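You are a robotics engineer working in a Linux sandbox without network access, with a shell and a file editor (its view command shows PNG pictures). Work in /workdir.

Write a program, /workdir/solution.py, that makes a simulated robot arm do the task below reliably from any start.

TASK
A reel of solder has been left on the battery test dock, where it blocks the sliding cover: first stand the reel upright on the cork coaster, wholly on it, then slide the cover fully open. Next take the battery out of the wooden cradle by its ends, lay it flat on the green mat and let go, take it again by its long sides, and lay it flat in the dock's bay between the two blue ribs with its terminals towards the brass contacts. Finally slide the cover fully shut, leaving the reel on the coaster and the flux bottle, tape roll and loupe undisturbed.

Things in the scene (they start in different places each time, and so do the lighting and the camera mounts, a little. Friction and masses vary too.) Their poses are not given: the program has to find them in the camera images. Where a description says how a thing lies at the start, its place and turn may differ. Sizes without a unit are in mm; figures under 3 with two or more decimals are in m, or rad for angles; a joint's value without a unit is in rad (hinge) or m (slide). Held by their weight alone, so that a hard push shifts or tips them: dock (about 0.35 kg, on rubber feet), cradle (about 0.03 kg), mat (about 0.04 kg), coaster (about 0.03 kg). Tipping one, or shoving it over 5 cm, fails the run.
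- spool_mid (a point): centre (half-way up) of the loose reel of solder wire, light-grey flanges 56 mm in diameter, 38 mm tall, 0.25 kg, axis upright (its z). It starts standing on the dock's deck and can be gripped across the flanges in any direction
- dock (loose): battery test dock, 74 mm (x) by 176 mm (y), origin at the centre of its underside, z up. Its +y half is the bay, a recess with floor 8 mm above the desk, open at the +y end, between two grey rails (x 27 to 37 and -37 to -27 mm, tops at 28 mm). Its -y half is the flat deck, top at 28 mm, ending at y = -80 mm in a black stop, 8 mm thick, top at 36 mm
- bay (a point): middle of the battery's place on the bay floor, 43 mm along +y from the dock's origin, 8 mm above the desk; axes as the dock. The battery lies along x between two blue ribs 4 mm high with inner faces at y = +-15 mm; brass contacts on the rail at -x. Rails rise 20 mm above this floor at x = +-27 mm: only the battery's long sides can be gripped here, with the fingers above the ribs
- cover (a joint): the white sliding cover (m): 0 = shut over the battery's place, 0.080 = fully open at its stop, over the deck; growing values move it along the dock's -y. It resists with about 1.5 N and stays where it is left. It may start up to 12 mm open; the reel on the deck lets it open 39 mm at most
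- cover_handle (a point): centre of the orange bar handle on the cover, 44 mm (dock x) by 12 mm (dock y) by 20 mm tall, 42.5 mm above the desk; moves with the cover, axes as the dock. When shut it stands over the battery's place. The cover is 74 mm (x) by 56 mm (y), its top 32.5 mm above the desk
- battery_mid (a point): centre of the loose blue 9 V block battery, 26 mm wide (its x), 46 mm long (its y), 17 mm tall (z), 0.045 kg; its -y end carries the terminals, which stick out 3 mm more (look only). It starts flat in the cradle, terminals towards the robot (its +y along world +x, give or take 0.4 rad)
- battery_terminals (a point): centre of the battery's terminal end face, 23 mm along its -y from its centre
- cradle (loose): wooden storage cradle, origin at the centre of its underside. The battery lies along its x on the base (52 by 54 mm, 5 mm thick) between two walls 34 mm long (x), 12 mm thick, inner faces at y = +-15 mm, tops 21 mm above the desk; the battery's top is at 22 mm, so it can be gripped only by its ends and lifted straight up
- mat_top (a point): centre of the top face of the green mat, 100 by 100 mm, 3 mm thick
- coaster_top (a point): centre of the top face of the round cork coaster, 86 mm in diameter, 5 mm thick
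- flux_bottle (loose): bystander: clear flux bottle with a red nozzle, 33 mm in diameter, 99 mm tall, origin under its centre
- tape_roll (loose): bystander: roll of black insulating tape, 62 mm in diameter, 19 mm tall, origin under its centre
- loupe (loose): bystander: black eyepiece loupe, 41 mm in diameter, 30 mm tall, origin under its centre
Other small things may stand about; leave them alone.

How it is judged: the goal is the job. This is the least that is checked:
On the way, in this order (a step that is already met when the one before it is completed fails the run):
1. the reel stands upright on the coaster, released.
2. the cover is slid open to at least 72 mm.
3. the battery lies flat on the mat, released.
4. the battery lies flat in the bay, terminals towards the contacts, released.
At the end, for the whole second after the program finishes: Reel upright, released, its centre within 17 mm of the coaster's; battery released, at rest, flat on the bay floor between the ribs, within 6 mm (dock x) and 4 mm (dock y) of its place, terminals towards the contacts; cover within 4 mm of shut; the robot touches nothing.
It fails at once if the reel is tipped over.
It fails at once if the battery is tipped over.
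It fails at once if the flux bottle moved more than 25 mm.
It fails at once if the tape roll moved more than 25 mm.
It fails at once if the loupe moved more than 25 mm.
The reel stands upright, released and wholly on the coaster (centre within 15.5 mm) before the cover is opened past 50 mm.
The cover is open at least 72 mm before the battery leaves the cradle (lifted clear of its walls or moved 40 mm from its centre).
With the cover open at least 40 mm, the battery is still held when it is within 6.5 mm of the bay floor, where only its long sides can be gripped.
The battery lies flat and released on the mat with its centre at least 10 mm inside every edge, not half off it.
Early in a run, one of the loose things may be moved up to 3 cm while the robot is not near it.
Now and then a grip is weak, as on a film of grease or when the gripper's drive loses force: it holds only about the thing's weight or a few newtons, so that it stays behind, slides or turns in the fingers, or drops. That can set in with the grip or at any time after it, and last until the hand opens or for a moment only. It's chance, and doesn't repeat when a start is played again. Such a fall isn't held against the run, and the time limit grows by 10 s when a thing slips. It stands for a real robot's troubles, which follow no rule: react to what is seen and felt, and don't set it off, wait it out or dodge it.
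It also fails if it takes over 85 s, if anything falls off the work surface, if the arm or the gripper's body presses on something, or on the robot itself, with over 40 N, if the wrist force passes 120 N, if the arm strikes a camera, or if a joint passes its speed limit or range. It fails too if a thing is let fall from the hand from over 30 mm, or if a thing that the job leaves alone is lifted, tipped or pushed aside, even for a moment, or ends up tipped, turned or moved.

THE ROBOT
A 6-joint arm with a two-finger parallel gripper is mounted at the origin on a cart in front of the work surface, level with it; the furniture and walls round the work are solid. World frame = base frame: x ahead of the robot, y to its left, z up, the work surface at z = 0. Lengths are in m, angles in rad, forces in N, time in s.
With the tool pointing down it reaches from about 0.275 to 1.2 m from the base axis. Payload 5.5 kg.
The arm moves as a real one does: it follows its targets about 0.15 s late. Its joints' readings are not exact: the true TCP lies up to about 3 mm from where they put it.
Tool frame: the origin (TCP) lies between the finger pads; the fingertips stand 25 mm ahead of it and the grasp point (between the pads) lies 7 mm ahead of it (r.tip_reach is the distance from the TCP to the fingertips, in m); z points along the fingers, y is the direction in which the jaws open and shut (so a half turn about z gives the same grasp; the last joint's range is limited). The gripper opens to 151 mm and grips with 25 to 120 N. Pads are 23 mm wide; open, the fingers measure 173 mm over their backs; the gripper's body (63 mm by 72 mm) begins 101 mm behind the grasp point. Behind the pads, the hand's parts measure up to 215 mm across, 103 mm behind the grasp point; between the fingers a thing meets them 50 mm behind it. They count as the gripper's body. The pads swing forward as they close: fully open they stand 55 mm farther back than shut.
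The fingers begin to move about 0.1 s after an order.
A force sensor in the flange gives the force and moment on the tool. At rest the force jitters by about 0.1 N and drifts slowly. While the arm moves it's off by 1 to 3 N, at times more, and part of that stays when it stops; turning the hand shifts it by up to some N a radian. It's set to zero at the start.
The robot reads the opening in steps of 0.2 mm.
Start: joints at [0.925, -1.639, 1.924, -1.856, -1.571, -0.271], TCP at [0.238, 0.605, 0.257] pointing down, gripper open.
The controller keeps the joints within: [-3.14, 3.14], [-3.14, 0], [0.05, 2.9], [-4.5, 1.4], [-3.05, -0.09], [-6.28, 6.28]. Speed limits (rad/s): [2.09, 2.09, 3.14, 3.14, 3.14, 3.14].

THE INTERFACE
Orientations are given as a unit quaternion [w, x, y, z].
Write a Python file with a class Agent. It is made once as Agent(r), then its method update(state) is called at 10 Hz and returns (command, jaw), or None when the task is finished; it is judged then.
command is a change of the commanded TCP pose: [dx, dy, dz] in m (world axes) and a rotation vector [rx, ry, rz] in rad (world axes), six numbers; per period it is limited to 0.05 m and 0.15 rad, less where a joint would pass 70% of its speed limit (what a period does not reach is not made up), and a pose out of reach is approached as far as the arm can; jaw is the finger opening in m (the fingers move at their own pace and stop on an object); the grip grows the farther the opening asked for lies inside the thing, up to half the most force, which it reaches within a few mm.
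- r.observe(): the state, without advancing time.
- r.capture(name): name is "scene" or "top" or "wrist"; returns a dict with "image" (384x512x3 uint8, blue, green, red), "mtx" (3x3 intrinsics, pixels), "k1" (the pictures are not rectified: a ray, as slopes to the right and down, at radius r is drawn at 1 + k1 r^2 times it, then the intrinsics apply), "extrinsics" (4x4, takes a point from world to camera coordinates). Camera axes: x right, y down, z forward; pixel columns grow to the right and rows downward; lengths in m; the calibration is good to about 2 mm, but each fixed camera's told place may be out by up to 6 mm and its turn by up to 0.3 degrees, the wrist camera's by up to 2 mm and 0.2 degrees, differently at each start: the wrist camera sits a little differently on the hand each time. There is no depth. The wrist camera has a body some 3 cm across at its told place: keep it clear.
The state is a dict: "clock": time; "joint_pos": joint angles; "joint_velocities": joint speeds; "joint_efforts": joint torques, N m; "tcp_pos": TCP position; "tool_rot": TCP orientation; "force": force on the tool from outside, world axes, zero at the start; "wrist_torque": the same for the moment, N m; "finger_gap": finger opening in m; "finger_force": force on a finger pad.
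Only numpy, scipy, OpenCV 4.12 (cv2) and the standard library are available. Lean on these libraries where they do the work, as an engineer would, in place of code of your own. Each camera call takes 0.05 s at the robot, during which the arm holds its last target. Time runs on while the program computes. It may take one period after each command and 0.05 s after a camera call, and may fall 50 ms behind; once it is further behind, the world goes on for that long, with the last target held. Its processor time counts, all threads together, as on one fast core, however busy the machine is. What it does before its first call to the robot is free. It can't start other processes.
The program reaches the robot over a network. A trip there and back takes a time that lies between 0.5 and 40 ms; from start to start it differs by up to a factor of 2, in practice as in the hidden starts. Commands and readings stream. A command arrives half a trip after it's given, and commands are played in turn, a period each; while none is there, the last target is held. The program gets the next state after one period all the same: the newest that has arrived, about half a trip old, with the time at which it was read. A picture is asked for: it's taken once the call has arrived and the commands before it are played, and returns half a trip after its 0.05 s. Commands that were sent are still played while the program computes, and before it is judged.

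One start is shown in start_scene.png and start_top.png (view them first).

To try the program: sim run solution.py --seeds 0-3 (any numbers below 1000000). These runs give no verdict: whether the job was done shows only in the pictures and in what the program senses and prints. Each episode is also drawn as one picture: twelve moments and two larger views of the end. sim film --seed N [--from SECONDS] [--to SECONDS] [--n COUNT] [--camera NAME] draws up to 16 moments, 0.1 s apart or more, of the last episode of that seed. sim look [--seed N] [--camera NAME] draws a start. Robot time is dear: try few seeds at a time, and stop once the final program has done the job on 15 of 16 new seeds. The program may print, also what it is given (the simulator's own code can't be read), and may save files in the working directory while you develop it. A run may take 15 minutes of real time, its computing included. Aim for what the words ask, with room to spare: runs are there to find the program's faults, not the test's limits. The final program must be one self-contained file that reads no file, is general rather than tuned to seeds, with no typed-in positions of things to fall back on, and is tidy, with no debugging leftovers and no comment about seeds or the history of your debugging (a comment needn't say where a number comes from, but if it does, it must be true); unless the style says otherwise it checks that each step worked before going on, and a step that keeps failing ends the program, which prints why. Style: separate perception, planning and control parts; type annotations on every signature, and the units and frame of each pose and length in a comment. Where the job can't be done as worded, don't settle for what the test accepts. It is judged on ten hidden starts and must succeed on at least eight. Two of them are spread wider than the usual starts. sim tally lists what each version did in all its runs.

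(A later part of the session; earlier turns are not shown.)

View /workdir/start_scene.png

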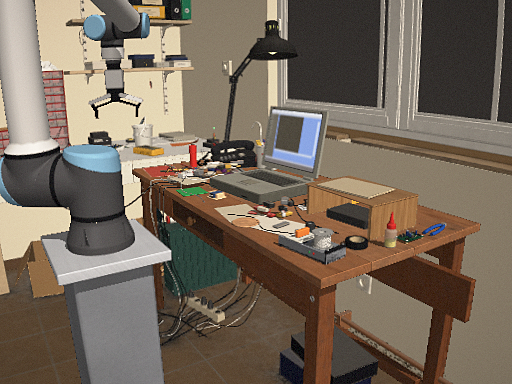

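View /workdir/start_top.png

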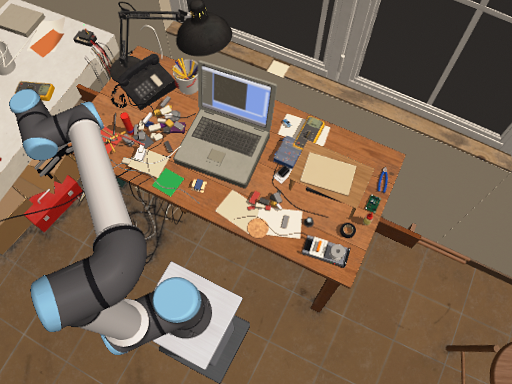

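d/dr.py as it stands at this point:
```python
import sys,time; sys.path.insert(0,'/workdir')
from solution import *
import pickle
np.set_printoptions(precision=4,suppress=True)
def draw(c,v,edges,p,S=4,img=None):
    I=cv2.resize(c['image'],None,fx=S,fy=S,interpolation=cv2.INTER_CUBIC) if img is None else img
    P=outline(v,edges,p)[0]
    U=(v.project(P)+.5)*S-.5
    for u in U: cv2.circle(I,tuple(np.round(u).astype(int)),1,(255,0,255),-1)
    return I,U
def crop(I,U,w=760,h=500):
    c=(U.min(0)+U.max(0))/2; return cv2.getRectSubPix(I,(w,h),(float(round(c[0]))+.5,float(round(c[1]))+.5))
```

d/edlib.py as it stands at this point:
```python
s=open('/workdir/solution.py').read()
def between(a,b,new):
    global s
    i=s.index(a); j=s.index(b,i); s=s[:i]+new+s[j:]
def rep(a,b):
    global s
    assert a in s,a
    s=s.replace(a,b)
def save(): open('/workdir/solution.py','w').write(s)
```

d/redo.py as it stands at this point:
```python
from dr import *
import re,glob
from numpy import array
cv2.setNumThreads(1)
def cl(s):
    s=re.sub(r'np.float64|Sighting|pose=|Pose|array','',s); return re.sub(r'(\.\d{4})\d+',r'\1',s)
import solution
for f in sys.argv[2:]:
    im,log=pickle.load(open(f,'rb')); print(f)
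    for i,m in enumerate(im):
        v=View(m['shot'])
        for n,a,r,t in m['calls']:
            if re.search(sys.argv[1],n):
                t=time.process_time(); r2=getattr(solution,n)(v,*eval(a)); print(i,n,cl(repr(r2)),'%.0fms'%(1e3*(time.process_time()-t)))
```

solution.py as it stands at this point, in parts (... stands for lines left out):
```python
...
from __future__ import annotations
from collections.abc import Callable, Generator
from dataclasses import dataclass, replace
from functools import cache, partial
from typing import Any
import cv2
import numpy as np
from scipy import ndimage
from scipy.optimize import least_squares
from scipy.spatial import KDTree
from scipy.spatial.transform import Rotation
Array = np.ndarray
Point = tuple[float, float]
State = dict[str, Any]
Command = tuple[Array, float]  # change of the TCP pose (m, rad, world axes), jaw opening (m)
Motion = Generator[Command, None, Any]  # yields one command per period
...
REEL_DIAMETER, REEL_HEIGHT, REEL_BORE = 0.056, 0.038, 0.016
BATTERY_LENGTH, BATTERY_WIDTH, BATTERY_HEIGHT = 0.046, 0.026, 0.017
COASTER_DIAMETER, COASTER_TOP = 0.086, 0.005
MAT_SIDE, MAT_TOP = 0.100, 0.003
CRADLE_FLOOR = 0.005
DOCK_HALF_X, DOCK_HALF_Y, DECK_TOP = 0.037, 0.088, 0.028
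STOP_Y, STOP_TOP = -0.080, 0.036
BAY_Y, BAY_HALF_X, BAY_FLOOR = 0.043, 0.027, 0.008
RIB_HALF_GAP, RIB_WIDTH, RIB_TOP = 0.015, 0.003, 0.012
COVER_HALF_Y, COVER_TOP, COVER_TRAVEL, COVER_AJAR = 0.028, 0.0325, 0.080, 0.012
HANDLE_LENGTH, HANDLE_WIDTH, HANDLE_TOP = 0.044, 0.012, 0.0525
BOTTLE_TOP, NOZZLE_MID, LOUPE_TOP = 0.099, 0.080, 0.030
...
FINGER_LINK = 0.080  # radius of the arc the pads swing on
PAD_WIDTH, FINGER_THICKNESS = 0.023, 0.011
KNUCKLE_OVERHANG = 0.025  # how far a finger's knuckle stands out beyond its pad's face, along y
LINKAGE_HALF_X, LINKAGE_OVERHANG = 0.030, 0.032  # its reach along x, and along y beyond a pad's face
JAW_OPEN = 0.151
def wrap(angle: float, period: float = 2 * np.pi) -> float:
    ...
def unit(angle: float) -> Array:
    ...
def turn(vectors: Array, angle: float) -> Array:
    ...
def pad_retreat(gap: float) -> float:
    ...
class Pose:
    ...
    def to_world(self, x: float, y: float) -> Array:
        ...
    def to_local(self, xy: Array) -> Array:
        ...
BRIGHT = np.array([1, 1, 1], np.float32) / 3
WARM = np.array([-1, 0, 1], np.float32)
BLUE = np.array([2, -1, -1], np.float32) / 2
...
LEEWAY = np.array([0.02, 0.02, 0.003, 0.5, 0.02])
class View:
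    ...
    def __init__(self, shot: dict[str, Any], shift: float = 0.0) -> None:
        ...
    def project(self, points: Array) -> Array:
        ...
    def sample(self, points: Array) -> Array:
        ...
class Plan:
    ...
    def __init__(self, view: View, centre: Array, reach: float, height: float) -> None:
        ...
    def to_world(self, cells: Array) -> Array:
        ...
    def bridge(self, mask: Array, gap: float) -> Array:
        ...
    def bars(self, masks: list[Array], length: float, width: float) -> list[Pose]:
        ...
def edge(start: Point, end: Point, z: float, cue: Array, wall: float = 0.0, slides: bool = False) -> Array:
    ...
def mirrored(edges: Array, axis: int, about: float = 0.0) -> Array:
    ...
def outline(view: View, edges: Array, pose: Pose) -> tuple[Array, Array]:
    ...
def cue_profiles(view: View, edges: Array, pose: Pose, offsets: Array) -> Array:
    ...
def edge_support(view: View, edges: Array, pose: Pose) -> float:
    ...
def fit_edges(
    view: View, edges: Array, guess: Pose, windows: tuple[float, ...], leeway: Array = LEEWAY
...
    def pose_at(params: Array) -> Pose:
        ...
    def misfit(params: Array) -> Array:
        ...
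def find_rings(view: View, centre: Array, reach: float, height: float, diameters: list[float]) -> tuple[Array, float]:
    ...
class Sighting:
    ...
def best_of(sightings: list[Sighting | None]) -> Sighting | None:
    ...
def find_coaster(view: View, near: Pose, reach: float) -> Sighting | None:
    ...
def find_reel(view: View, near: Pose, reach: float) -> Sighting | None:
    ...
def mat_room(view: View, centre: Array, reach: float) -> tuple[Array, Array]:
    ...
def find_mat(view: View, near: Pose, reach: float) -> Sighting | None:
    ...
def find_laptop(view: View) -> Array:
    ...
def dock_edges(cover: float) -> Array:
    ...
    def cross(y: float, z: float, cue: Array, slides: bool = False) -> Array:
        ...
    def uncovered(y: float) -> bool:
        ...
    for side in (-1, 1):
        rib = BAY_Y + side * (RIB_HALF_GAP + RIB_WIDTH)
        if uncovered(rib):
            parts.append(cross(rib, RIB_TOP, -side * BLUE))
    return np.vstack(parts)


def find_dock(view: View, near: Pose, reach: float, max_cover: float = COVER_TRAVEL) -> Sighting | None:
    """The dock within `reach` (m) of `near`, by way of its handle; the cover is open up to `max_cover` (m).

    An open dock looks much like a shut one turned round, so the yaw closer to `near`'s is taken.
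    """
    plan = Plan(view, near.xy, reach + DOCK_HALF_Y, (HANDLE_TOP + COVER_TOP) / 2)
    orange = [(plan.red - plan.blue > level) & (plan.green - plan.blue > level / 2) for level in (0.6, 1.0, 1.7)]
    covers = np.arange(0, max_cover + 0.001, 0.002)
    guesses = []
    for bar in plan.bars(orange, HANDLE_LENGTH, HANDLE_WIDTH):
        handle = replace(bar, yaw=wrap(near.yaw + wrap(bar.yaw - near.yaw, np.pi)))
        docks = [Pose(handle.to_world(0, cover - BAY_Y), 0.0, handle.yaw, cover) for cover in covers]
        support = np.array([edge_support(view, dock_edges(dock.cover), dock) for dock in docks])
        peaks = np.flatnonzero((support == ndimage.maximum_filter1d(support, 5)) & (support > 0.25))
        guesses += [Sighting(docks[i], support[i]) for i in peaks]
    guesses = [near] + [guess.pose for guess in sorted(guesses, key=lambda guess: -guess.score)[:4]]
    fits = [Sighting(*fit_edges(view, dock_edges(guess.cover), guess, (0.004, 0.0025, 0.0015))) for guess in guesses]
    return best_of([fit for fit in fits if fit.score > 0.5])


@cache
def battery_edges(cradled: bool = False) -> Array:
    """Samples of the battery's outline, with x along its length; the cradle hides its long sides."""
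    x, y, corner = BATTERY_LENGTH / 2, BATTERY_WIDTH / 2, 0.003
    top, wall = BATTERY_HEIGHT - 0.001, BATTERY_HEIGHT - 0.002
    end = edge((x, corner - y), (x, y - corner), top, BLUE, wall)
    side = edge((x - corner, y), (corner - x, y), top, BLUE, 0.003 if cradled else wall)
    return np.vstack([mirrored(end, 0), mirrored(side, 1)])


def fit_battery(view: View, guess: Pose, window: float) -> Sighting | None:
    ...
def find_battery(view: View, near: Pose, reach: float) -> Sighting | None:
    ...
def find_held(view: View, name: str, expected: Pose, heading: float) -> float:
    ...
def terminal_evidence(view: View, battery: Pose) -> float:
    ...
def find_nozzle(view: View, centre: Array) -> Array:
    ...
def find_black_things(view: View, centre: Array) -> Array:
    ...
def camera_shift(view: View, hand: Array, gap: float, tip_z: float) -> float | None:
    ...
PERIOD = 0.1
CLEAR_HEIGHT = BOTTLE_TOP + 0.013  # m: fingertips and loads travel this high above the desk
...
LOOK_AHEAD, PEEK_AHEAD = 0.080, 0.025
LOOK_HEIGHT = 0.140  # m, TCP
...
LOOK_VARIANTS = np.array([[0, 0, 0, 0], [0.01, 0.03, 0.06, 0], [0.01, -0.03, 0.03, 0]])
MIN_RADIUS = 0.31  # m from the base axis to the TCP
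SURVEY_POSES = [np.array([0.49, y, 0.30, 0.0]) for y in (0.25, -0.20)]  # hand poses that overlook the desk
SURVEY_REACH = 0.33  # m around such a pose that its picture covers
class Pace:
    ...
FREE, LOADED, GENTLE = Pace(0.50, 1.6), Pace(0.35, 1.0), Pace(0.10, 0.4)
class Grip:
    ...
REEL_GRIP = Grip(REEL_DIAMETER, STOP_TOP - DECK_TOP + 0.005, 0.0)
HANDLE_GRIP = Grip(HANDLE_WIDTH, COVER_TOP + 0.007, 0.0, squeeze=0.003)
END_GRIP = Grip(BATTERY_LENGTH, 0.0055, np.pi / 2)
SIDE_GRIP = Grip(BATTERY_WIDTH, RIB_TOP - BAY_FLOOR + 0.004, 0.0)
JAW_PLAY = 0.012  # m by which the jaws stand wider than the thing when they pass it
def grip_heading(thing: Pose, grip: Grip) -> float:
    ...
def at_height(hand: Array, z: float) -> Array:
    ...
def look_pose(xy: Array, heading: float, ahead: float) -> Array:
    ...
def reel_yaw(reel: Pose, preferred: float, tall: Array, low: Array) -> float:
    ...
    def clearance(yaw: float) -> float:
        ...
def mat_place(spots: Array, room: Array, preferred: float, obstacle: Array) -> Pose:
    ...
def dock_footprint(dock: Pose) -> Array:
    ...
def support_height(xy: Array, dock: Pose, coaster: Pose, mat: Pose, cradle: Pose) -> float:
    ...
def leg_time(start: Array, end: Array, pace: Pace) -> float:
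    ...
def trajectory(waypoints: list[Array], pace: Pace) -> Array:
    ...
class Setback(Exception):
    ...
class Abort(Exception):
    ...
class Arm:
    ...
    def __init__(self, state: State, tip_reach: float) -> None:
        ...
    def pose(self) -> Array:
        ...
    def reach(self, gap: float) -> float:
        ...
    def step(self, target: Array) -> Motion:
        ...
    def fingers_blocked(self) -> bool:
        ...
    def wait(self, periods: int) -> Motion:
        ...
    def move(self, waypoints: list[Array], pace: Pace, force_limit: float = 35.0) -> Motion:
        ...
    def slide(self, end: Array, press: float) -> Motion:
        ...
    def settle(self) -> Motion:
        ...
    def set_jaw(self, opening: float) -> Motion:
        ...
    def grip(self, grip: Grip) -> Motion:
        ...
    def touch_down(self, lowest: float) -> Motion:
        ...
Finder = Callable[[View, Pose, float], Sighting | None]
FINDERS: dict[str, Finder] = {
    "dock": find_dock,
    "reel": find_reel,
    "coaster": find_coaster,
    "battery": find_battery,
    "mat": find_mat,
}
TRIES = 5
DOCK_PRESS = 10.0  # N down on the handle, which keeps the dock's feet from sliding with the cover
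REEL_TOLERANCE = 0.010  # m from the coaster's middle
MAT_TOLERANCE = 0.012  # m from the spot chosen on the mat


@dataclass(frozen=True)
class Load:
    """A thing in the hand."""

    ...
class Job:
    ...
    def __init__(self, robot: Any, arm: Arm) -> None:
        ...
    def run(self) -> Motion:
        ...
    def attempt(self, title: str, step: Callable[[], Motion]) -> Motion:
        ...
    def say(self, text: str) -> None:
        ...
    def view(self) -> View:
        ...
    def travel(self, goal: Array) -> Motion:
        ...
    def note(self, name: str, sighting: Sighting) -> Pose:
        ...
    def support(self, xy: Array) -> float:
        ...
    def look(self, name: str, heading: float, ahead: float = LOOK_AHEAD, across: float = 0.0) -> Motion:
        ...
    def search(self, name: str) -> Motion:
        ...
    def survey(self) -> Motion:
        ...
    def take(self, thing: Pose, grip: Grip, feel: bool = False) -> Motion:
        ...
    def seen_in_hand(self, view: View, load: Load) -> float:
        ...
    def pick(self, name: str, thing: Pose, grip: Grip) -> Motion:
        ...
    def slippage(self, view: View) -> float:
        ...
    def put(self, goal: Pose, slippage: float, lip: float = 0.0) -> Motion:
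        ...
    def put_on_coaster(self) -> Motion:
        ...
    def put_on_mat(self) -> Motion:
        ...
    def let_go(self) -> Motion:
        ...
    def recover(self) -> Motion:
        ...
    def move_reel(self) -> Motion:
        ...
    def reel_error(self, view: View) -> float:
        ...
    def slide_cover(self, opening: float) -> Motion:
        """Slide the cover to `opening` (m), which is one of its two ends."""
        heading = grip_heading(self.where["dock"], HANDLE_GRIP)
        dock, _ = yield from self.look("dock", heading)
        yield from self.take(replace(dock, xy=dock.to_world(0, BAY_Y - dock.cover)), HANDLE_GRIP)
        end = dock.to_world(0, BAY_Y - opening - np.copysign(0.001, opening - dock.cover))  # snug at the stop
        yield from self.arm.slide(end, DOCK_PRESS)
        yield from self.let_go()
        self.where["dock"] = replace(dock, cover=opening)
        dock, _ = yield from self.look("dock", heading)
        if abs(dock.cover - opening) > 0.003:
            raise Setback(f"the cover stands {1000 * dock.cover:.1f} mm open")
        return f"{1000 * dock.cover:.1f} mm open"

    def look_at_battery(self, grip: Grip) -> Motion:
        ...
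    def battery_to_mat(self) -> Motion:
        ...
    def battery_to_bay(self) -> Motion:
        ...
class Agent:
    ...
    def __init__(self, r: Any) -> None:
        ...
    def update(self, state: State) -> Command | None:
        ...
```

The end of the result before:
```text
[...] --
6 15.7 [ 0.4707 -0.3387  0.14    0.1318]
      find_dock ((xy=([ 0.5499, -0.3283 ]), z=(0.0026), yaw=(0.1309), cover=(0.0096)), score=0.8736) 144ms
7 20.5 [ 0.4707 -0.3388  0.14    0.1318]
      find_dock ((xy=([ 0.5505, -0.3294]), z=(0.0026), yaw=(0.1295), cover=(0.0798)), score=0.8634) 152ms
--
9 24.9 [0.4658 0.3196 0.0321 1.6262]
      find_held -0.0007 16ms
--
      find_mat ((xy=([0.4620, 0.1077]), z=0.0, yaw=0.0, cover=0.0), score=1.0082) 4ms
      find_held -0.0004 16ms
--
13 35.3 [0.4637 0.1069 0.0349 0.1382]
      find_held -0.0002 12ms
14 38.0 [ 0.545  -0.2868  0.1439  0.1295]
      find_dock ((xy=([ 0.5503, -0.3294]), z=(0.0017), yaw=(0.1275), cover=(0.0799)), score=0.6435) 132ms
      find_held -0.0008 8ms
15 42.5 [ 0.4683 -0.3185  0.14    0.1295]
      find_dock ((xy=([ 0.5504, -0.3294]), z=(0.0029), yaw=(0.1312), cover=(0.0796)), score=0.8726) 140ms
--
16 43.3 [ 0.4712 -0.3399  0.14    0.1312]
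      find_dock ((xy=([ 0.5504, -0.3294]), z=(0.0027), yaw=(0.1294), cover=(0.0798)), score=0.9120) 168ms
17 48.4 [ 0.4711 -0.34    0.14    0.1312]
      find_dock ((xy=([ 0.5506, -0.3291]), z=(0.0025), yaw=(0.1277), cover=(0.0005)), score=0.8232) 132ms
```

```bash
cd /workdir/d; cat > t7.py <<'E'
from dr import *
import solution
from numpy import array
im,log=pickle.load(open('run_221129.pkl','rb')); m=im[19]; c=m['shot']; v=View(c,.0006)
a=eval(m['calls'][0][1]); print(a)
f=solution.fit_edges; R=[]
def g(v,e,p,*k):
    r=f(v,e,p,*k); print(p.xy,'%.4f'%p.cover,'->',r[0].xy,'z %.4f c %.4f'%(r[0].z,r[0].cover),r[1],len(e),'sup %.2f'%edge_support(v,e,r[0])); R.append((e,r[0])); return r
solution.fit_edges=g; r=find_dock(v,*a)
cv2.imwrite('m.png',np.vstack([crop(*draw(c,v,*R[0],5),1200,560),crop(*draw(c,v,dock_edges(r.pose.cover),r.pose,5),1200,560)]))
E
python3 t7.py
```

View /workdir/d/m.png

```text
(Pose(xy=array([ 0.4462, -0.3459]), z=0.0, yaw=np.float64(0.28701376279346114), cover=0.0), 0.045)
[ 0.4462 -0.3459] 0.0000 -> [ 0.4464 -0.3455] z 0.0016 c 0.0007 0.7983425414364641 362 sup 0.98
[ 0.4462 -0.3455] 0.0000 -> [ 0.4463 -0.3455] z 0.0016 c 0.0007 0.7955801104972375 362 sup 0.98
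[ 0.4428 -0.334 ] 0.0120 -> [ 0.444  -0.3377] z 0.0043 c 0.0094 0.8220858895705522 326 sup 0.78
[ 0.4393 -0.3225] 0.0240 -> [ 0.4394 -0.3217] z 0.0038 c 0.0259 0.6160220994475138 362 sup 0.62
[ 0.4271 -0.2823] 0.0660 -> [ 0.4284 -0.2845] z 0.0050 c 0.0650 0.39953271028037385 428 sup 0.32
```

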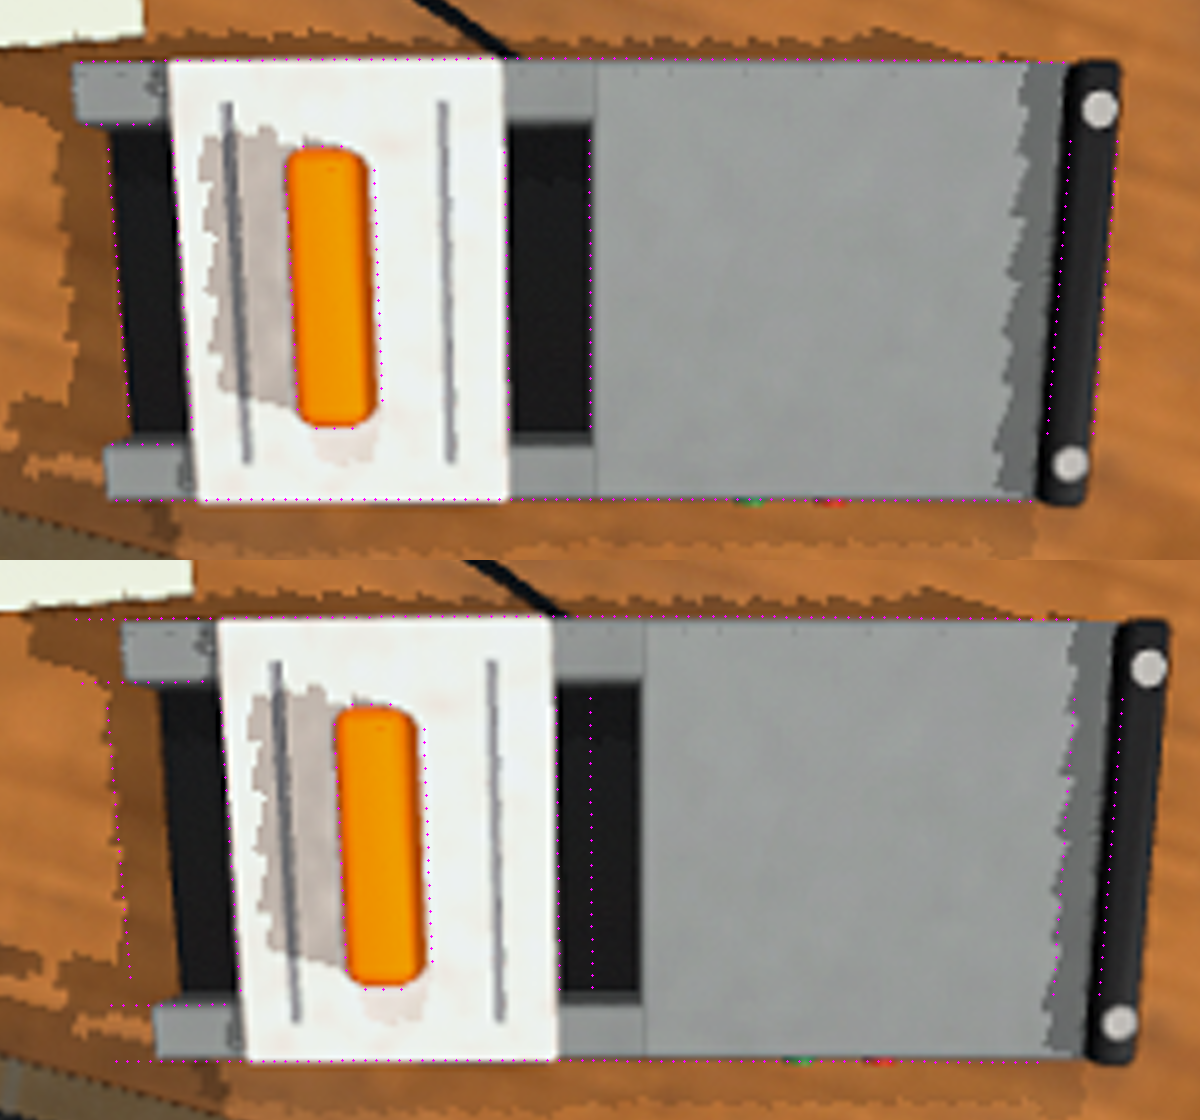

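```bash
cd /workdir/d; cat > t8.py <<'E'
from dr import *
import solution,glob
from numpy import array
cv2.setNumThreads(1)
f0=solution.fit_edges; M=[]
for f in sorted(glob.glob('run_2*.pkl'))[3:]:
    im,log=pickle.load(open(f,'rb')); p=None
    for i,m in enumerate(im):
        v=View(m['shot']); R=[]
        def g(v,e,q,*k):
            r=f0(v,e,q,*k); R.append((r[0],r[1],edge_support(v,dock_edges(round(r[0].cover,3)),r[0]))); return r
        solution.fit_edges=g
        if i==1: [find_dock(v,Pose(m['target'][:2],yaw=y),.33,.012) for y in (0,np.pi)]
        elif i>1 and any(c[0]=='find_dock' for c in m['calls']): find_dock(v,p,.045)
        if not R: continue
        b=max(R,key=lambda r:r[1]+2*r[2]); 
        W=[r for r in R if np.linalg.norm(r[0].xy-b[0].xy)>.003 or abs(wrap(r[0].yaw-b[0].yaw))>.1]
        jump=0 if p is None else np.linalg.norm(p.xy-b[0].xy)*1e3
        p=replace(b[0],z=0)
        if W: M.append((b[1]-max(w[1] for w in W),b[2]-max(w[2] for w in W),(b[1]+2*b[2]-max(w[1]+2*w[2] for w in W))/3,(b[1]+2*b[2])/3))
        if jump>4: print(f,i,'jump %.1f'%jump)
M=np.array(M); print(len(M)); print(np.sort(M,0)[:8])
E
OMP_NUM_THREADS=1 python3 t8.py
```

```text
run_218517.pkl 23 jump 14.4
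run_218529.pkl 24 jump 13.8
run_218529.pkl 26 jump 13.6
173
[[-0.0204  0.0536  0.0726  0.6751]
 [ 0.0383  0.1073  0.1409  0.7028]
 [ 0.0682  0.1161  0.1411  0.7068]
 [ 0.0702  0.1313  0.1458  0.7108]
 [ 0.1005  0.1365  0.1517  0.7214]
 [ 0.1008  0.1579  0.1519  0.7622]
 [ 0.1092  0.162   0.1523  0.7834]
 [ 0.1107  0.1658  0.1551  0.8136]]
```

```bash
cd /workdir/d; cat > ed12.py <<'E'
from edlib import *
between("    fits = [Sighting(*fit_edges(view, dock_edges(guess.cover)","@cache\ndef battery_edges",'''    return best_of([fit_dock(view, guess) for guess in guesses])


''')
rep("def find_dock(",'''def fit_dock(view: View, guess: Pose) -> Sighting | None:
    """The dock, whose edges lie within a few mm of where `guess` puts them."""
    pose, matches = fit_edges(view, dock_edges(guess.cover), guess, (0.004, 0.0025, 0.0015))
    contrast = edge_support(view, dock_edges(round(pose.cover, 3)), pose)  # tells real edges from shadows
    score = (matches + 2 * contrast) / 3
    return Sighting(pose, score) if score > 0.5 else None


def find_dock(''')
between("        yield from self.take(replace(dock, xy=","            raise Setback(f\"the cover stands",'''        if abs(dock.cover - opening) > COVER_TOLERANCE:
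            yield from self.take(replace(dock, xy=dock.to_world(0, BAY_Y - dock.cover)), HANDLE_GRIP)
            snug = np.copysign(0.001, opening - dock.cover)  # m past the end, to come up against the stop
            yield from self.arm.slide(dock.to_world(0, BAY_Y - opening - snug), DOCK_PRESS)
            yield from self.let_go()
            self.where["dock"] = replace(dock, cover=opening)
            dock, _ = yield from self.look("dock", heading)
        if abs(dock.cover - opening) > COVER_TOLERANCE:
''')
rep("MAT_TOLERANCE =","COVER_TOLERANCE = 0.0025  # m from the end of its travel\nMAT_TOLERANCE =")
save()
E
python3 ed12.py; python3 redo.py find_dock run_221129.pkl | cut -c1-130; cd ..; awk 'length>120' solution.py; md5sum solution.py; sim run solution.py --seeds 4000-4007 | grep -v -e drawn -e printed
```

```text
run_221129.pkl
6 find_dock ((xy=([ 0.4457, -0.3444]), z=(0.0021), yaw=(0.2865), cover=(0.0020)), score=0.9164) 197ms
7 find_dock ((xy=([ 0.446 , -0.3453]), z=(0.0018), yaw=(0.2860), cover=(0.0800)), score=0.9408) 169ms
16 find_dock ((xy=([ 0.4458, -0.3453]), z=(0.0009), yaw=(0.2837), cover=(0.0800)), score=0.7038) 202ms
17 find_dock ((xy=([ 0.4461, -0.3453]), z=(0.0021), yaw=(0.2869), cover=(0.0796)), score=0.8808) 154ms
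18 find_dock ((xy=([ 0.4461, -0.3453]), z=(0.0018), yaw=(0.2870), cover=(0.0800)), score=0.9446) 170ms
19 find_dock ((xy=([ 0.4462, -0.345 ]), z=(0.0015), yaw=(0.2855), cover=(0.0007)), score=0.9168) 154ms
20 find_dock ((xy=([ 0.4463, -0.345 ]), z=(0.0019), yaw=(0.2853), cover=(0.0006)), score=0.9150) 163ms
21 find_dock ((xy=([ 0.446 , -0.3446]), z=(0.0020), yaw=(0.2843), cover=(0.0007)), score=0.9418) 185ms
e46756c527274794aa25cdbc10a49c2e  solution.py
seed 4000: ran (50.56 s, 1.42 s of it while the program computed)
  peaks (forces smoothed over 0.04 s; joint_speed as a share of its limit): {'wrist_N': 18.83, 'joint_speed': 0.49}
      4.2 s  done: find the things (camera offset +1.8 mm)
     14.8 s  done: stand the reel on the coaster (0.3 mm off centre)
     21.3 s  done: open the cover (79.8 mm open)
     33.3 s  done: lay the battery on the mat (0.5 mm from the spot aimed at)
     43.3 s  done: lay the battery in the bay (+0.2 mm along, -0.0 mm across)
     49.2 s  done: shut the cover (0.3 mm open)
seed 4001: ran (52.09 s, 2.15 s of it while the program computed)
  peaks (forces smoothed over 0.04 s; joint_speed as a share of its limit): {'wrist_N': 18.89, 'joint_speed': 0.48}
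      5.3 s  done: find the things (camera offset +0.0 mm)
     16.2 s  done: stand the reel on the coaster (0.3 mm off centre)
     22.8 s  done: open the cover (80.0 mm open)
     34.8 s  done: lay the battery on the mat (0.2 mm from the spot aimed at)
     44.9 s  done: lay the battery in the bay (+0.3 mm along, +0.1 mm across)
     50.7 s  done: shut the cover (0.2 mm open)
seed 4002: ran (52.22 s, 1.96 s of it while the program computed)
  peaks (forces smoothed over 0.04 s; joint_speed as a share of its limit): {'wrist_N': 18.97, 'joint_speed': 0.48}
      5.1 s  done: find the things (camera offset +0.6 mm)
     16.0 s  done: stand the reel on the coaster (0.1 mm off centre)
     22.8 s  done: open the cover (80.2 mm open)
     35.0 s  done: lay the battery on the mat (2.4 mm from the spot aimed at)
     45.1 s  done: lay the battery in the bay (+0.5 mm along, -0.1 mm across)
     50.8 s  done: shut the cover (0.2 mm open)
seed 4003: ran (54.61 s, 2.12 s of it while the program computed)
  peaks (forces smoothed over 0.04 s; joint_speed as a share of its limit): {'wrist_N': 22.18, 'joint_speed': 0.48}
      5.1 s  done: find the things (camera offset +0.4 mm)
      9.5 s  setback: stand the reel on the coaster: it slipped out of the fingers
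     19.2 s  done: stand the reel on the coaster (0.5 mm off centre)
     25.6 s  done: open the cover (80.0 mm open)
     37.8 s  done: lay the battery on the mat (1.5 mm from the spot aimed at)
     47.5 s  done: lay the battery in the bay (+0.1 mm along, -0.5 mm across)
     53.2 s  done: shut the cover (0.5 mm open)
seed 4004: ran (53.37 s, 1.17 s of it while the program computed)
  peaks (forces smoothed over 0.04 s; joint_speed as a share of its limit): {'wrist_N': 20.4, 'joint_speed': 0.54}
      3.8 s  done: find the things (camera offset +0.9 mm)
     15.5 s  done: stand the reel on the coaster (0.6 mm off centre)
     21.9 s  done: open the cover (80.1 mm open)
     35.6 s  done: lay the battery on the mat (1.0 mm from the spot aimed at)
     45.9 s  done: lay the battery in the bay (+0.1 mm along, -0.4 mm across)
     51.9 s  done: shut the cover (0.2 mm open)
seed 4005: ran (49.4 s, 0.95 s of it while the program computed)
  peaks (forces smoothed over 0.04 s; joint_speed as a share of its limit): {'wrist_N': 18.99, 'joint_speed': 0.48}
      3.8 s  done: find the things (camera offset -0.2 mm)
     14.3 s  done: stand the reel on the coaster (0.6 mm off centre)
     20.7 s  done: open the cover (79.8 mm open)
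     32.4 s  done: lay the battery on the mat (0.2 mm from the spot aimed at)
     42.1 s  done: lay the battery in the bay (+0.1 mm along, -0.3 mm across)
     48.0 s  done: shut the cover (0.3 mm open)
seed 4006: ran (52.03 s, 0.75 s of it while the program computed)
  peaks (forces smoothed over 0.04 s; joint_speed as a share of its limit): {'wrist_N': 19.08, 'joint_speed': 0.5}
      3.6 s  done: find the things (camera offset +1.9 mm)
     14.9 s  done: stand the reel on the coaster (0.5 mm off centre)
     21.6 s  done: open the cover (80.0 mm open)
     34.0 s  done: lay the battery on the mat (0.2 mm from the spot aimed at)
     44.8 s  done: lay the battery in the bay (-0.1 mm along, -0.1 mm across)
     50.6 s  done: shut the cover (0.3 mm open)
seed 4007: ran (54.28 s, 1.12 s of it while the program computed)
  peaks (forces smoothed over 0.04 s; joint_speed as a share of its limit): {'wrist_N': 20.22, 'joint_speed': 0.48}
      4.1 s  done: find the things (camera offset +1.6 mm)
     15.1 s  done: stand the reel on the coaster (0.9 mm off centre)
     21.9 s  done: open the cover (80.0 mm open)
     35.9 s  done: lay the battery on the mat (1.1 mm from the spot aimed at)
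     47.0 s  done: lay the battery in the bay (-0.0 mm along, -0.1 mm across)
     52.9 s  done: shut the cover (0.1 mm open)
8 run
```

```bash
cd /workdir; sim run solution.py --seeds 4008-4015 | grep -v -e drawn -e printed; sim tally | tail -1; md5sum solution.py; python3 - <<'E'
import cv2,glob,numpy as np
I=[]
for s in range(4000,4016):
    a=cv2.imread(glob.glob(f'pics/film_*_{s}.png')[0]); w=a[675:675+225,150:450]; t=a[675+190:675+340,750:1050]
    I.append(np.vstack([cv2.resize(w,(480,360))[20:230],cv2.resize(t,(480,240),interpolation=cv2.INTER_CUBIC)]))
cv2.imwrite('d/m.png',np.vstack([np.hstack(I[i:i+4]) for i in range(0,16,4)]))
import ast
t=ast.parse(open('solution.py').read())
print([f.name for f in ast.walk(t) if isinstance(f,ast.FunctionDef) and (f.returns is None or any(a.annotation is None and a.arg!='self' for a in f.args.args))])
names=[n.id for n in ast.walk(t) if isinstance(n,ast.Name)]
print('unused',[n for n in set(names) if names.count(n)==1 and n.isupper()],[f.name for f in t.body if isinstance(f,ast.FunctionDef) and f.name not in names])
E
grep -n -i -e seed -e debug -e "open(" solution.py
```

View /workdir/d/m.png

```text
seed 4008: ran (51.65 s, 0.92 s of it while the program computed)
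  peaks (forces smoothed over 0.04 s; joint_speed as a share of its limit): {'wrist_N': 18.93, 'joint_speed': 0.53}
      3.8 s  done: find the things (camera offset +1.0 mm)
     14.7 s  done: stand the reel on the coaster (0.4 mm off centre)
     21.4 s  done: open the cover (80.1 mm open)
     33.9 s  done: lay the battery on the mat (1.2 mm from the spot aimed at)
     44.4 s  done: lay the battery in the bay (+0.0 mm along, -0.0 mm across)
     50.2 s  done: shut the cover (0.4 mm open)
seed 4009: ran (52.05 s, 0.71 s of it while the program computed)
  peaks (forces smoothed over 0.04 s; joint_speed as a share of its limit): {'wrist_N': 18.54, 'joint_speed': 0.48}
      3.9 s  done: find the things (camera offset +1.2 mm)
     15.4 s  done: stand the reel on the coaster (0.5 mm off centre)
     22.0 s  done: open the cover (79.7 mm open)
     34.8 s  done: lay the battery on the mat (1.7 mm from the spot aimed at)
     44.8 s  done: lay the battery in the bay (+0.1 mm along, -0.0 mm across)
     50.6 s  done: shut the cover (-0.1 mm open)
seed 4010: ran (50.83 s, 0.76 s of it while the program computed)
  peaks (forces smoothed over 0.04 s; joint_speed as a share of its limit): {'wrist_N': 26.03, 'joint_speed': 0.51}
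      3.8 s  done: find the things (camera offset +1.4 mm)
     14.8 s  done: stand the reel on the coaster (0.4 mm off centre)
     21.5 s  done: open the cover (80.1 mm open)
     33.4 s  done: lay the battery on the mat (0.9 mm from the spot aimed at)
     43.5 s  done: lay the battery in the bay (+0.5 mm along, -0.3 mm across)
     49.4 s  done: shut the cover (0.4 mm open)
seed 4011: ran (55.2 s, 0.95 s of it while the program computed)
  peaks (forces smoothed over 0.04 s; joint_speed as a share of its limit): {'wrist_N': 18.85, 'joint_speed': 0.48}
      3.8 s  done: find the things (camera offset +0.5 mm)
     15.5 s  done: stand the reel on the coaster (0.3 mm off centre)
     22.1 s  done: open the cover (79.8 mm open)
     26.8 s  setback: lay the battery on the mat: it slipped out of the fingers
     37.6 s  done: lay the battery on the mat (1.6 mm from the spot aimed at)
     47.9 s  done: lay the battery in the bay (+0.1 mm along, +0.1 mm across)
     53.8 s  done: shut the cover (0.1 mm open)
seed 4012: ran (49.73 s, 0.92 s of it while the program computed)
  peaks (forces smoothed over 0.04 s; joint_speed as a share of its limit): {'wrist_N': 25.63, 'joint_speed': 0.54}
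      3.9 s  done: find the things (camera offset +1.9 mm)
     14.2 s  done: stand the reel on the coaster (0.5 mm off centre)
     20.5 s  done: open the cover (79.6 mm open)
     33.7 s  done: lay the battery on the mat (1.1 mm from the spot aimed at)
     42.4 s  done: lay the battery in the bay (-0.2 mm along, +0.3 mm across)
     48.2 s  done: shut the cover (-0.0 mm open)
seed 4013: ran (50.14 s, 0.58 s of it while the program computed)
  peaks (forces smoothed over 0.04 s; joint_speed as a share of its limit): {'wrist_N': 21.4, 'joint_speed': 0.48}
      3.5 s  done: find the things (camera offset +1.0 mm)
     13.8 s  done: stand the reel on the coaster (0.7 mm off centre)
     20.2 s  done: open the cover (79.8 mm open)
     32.9 s  done: lay the battery on the mat (0.6 mm from the spot aimed at)
     42.9 s  done: lay the battery in the bay (+0.0 mm along, +0.1 mm across)
     48.7 s  done: shut the cover (-0.1 mm open)
seed 4014: ran (55.06 s, 2.22 s of it while the program computed)
  peaks (forces smoothed over 0.04 s; joint_speed as a share of its limit): {'wrist_N': 19.34, 'joint_speed': 0.48}
      4.7 s  done: find the things (camera offset +0.4 mm)
     15.8 s  done: stand the reel on the coaster (0.9 mm off centre)
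     22.3 s  done: open the cover (80.1 mm open)
     26.8 s  setback: lay the battery on the mat: it slipped out of the fingers
     37.4 s  done: lay the battery on the mat (0.7 mm from the spot aimed at)
     47.8 s  done: lay the battery in the bay (-0.1 mm along, -0.5 mm across)
     53.6 s  done: shut the cover (0.2 mm open)
seed 4015: ran (53.05 s, 1.25 s of it while the program computed)
  peaks (forces smoothed over 0.04 s; joint_speed as a share of its limit): {'wrist_N': 19.47, 'joint_speed': 0.48}
      4.1 s  done: find the things (camera offset +0.8 mm)
     15.3 s  done: stand the reel on the coaster (0.9 mm off centre)
     22.2 s  done: open the cover (79.8 mm open)
     35.0 s  done: lay the battery on the mat (0.3 mm from the spot aimed at)
     45.7 s  done: lay the battery in the bay (+0.3 mm along, -0.2 mm across)
     51.6 s  done: shut the cover (0.5 mm open)
8 run
version 19, solution.py as it stands: 16 runs, on seeds 4000-4015; peak wrist force 26 N, highest fall 0 mm, largest shift of a thing to be left alone 1 mm
e46756c527274794aa25cdbc10a49c2e  solution.py
[]
unused [] []
```

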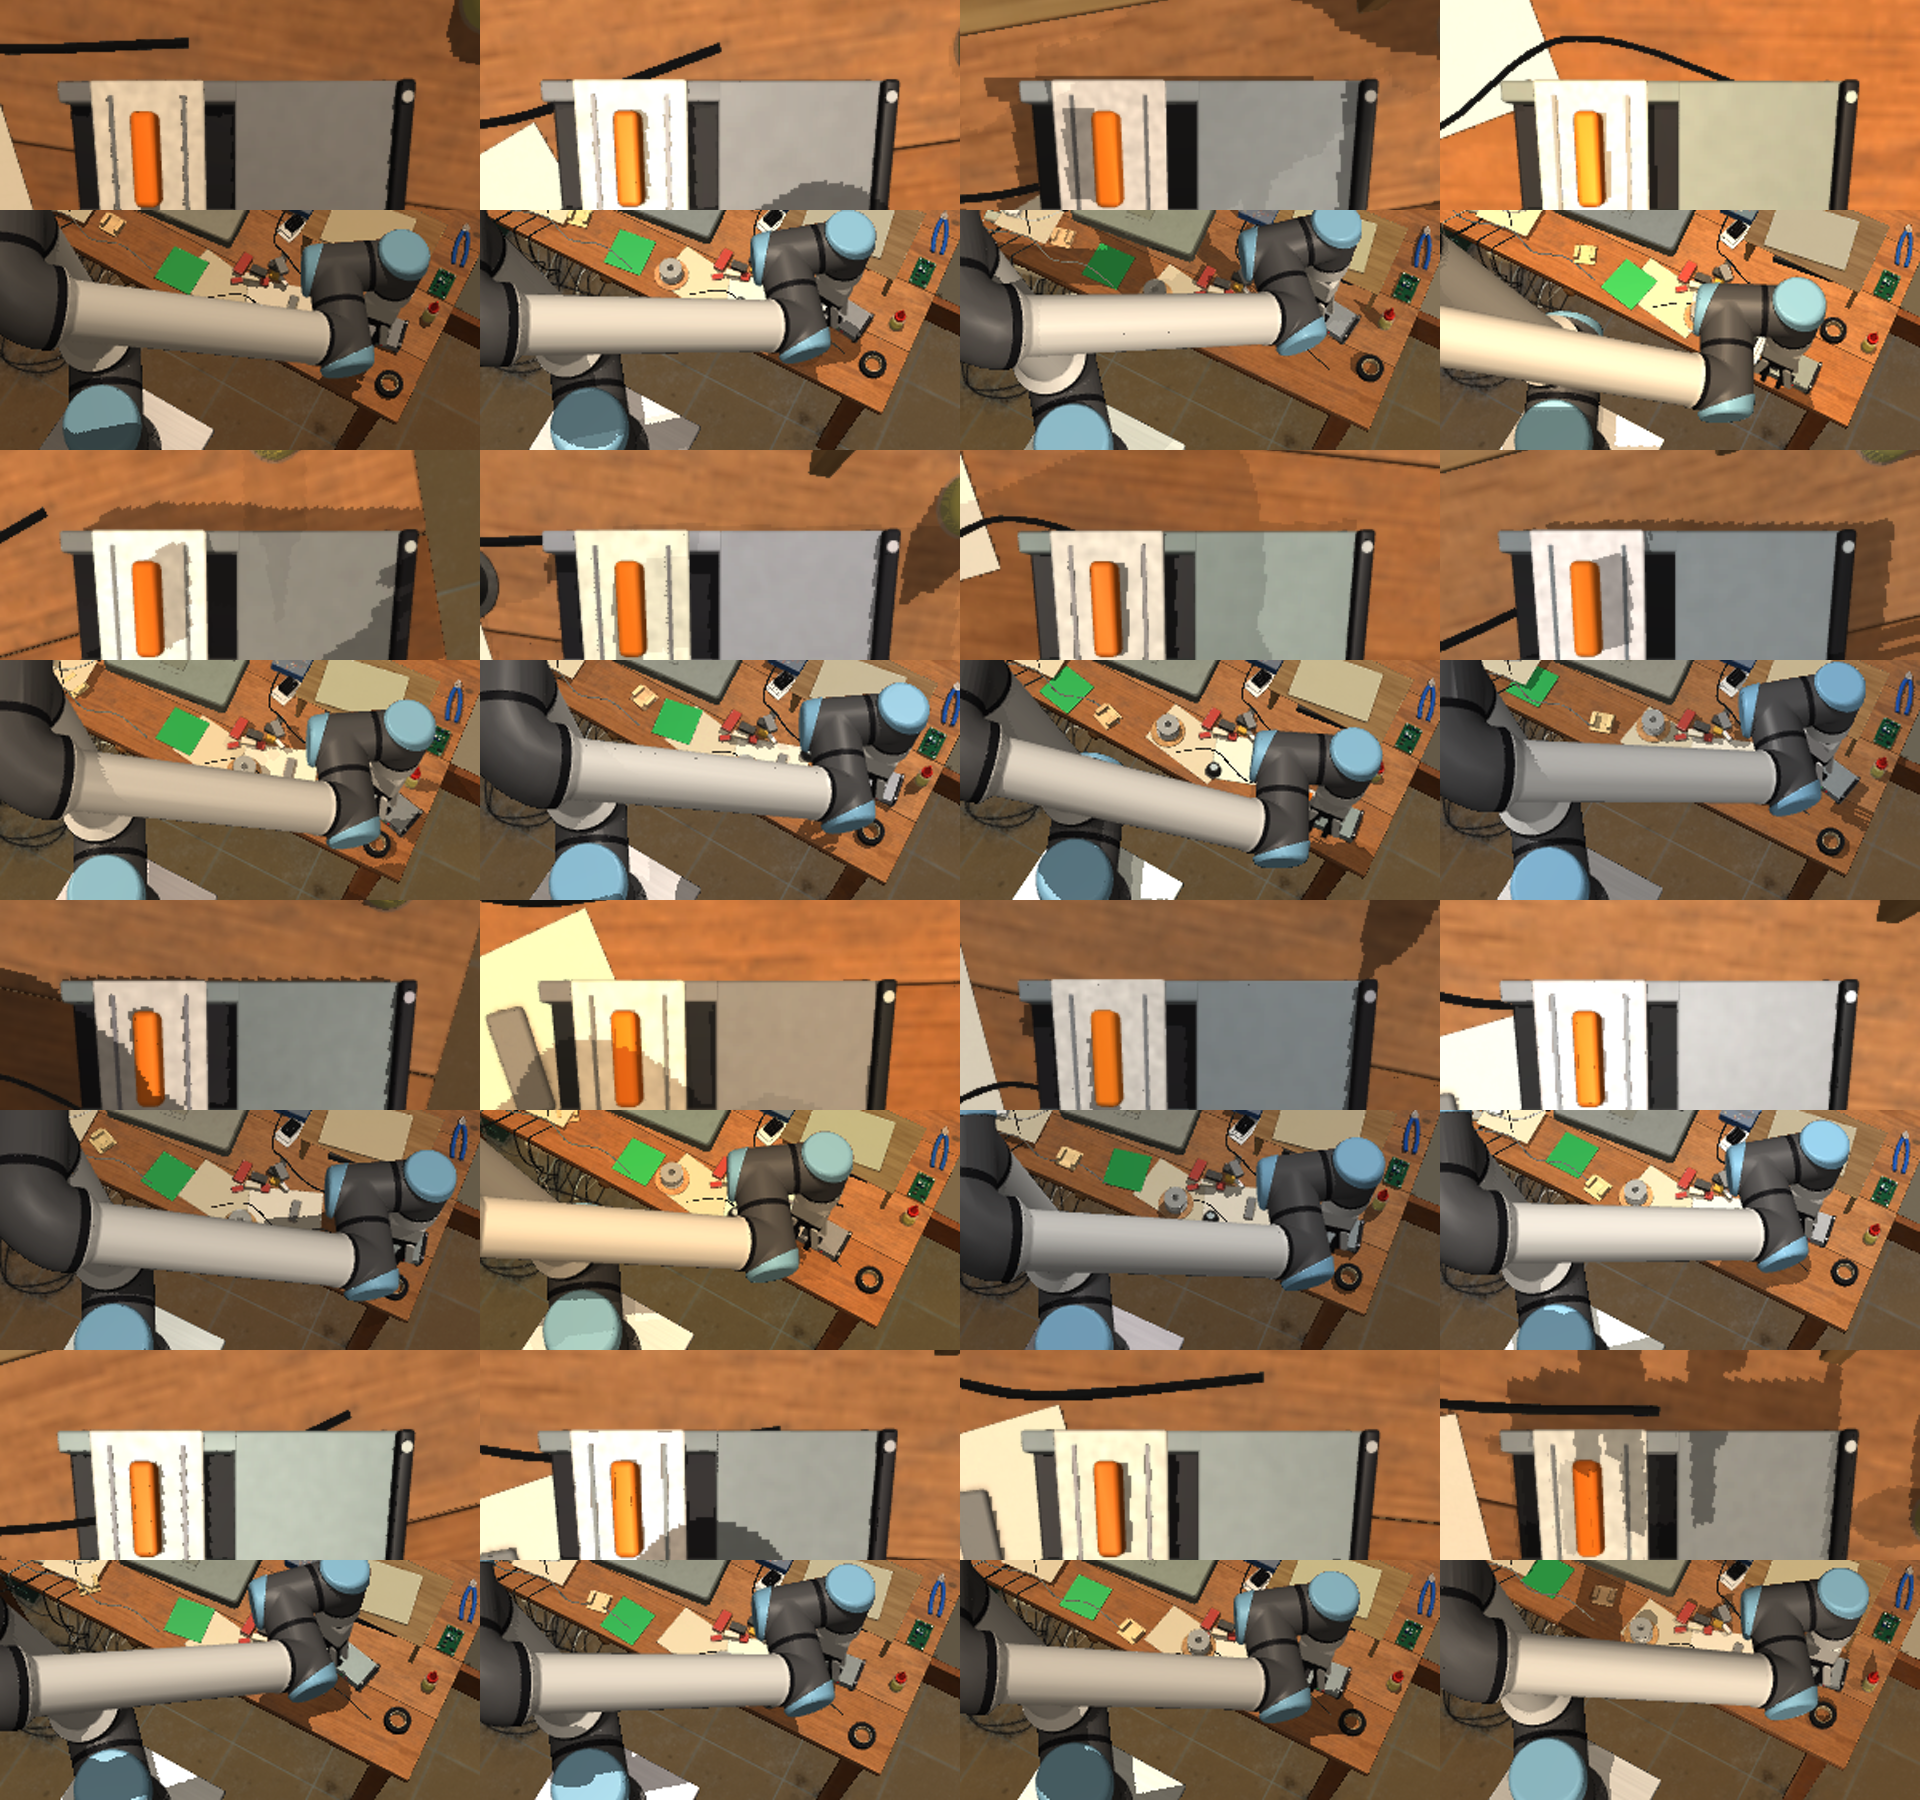

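```bash
cd /workdir && md5sum solution.py && wc -l solution.py && sim tally | tail -n 25
```

```text
e46756c527274794aa25cdbc10a49c2e  solution.py
1084 solution.py
versions 1-7: 16 runs
version 8, inj_202.py: 1 runs, on seeds 202; peak wrist force 17 N, highest fall 76 mm, largest shift of a thing to be left alone 0 mm
version 9, inj_203.py: 1 runs, on seeds 203; peak wrist force 18 N, highest fall 88 mm, largest shift of a thing to be left alone 0 mm
version 10, inj_204.py: 1 runs, on seeds 204; peak wrist force 12 N, highest fall 57 mm, largest shift of a thing to be left alone 0 mm
version 11, inj_205.py: 1 runs, on seeds 205; peak wrist force 17 N, highest fall 87 mm, largest shift of a thing to be left alone 0 mm
version 12, inj_201.py: 1 runs, on seeds 201; peak wrist force 24 N, highest fall 84 mm, largest shift of a thing to be left alone 0 mm
version 13, dev.py: 3 runs, on seeds 301-303; peak wrist force 24 N, highest fall 0 mm, largest shift of a thing to be left alone 0 mm
version 14, solution.py: 8 runs, on seeds 1000-1007; peak wrist force 38 N, highest fall 0 mm, largest shift of a thing to be left alone 0 mm
version 15, solution.py: 8 runs, on seeds 2000-2007; peak wrist force 122 N, highest fall 0 mm, largest shift of a thing to be left alone 0 mm
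version 16, dev.py: 2 runs, on seeds 2002,2004; peak wrist force 30 N, highest fall 0 mm, largest shift of a thing to be left alone 0 mm
version 17, solution.py: 8 runs, on seeds 3000-3007; peak wrist force 26 N, highest fall 0 mm, largest shift of a thing to be left alone 0 mm
version 18, dev.py: 2 runs, on seeds 3002,3005; peak wrist force 25 N, highest fall 0 mm, largest shift of a thing to be left alone 0 mm
version 19, solution.py as it stands: 16 runs, on seeds 4000-4015; peak wrist force 26 N, highest fall 0 mm, largest shift of a thing to be left alone 1 mm
```

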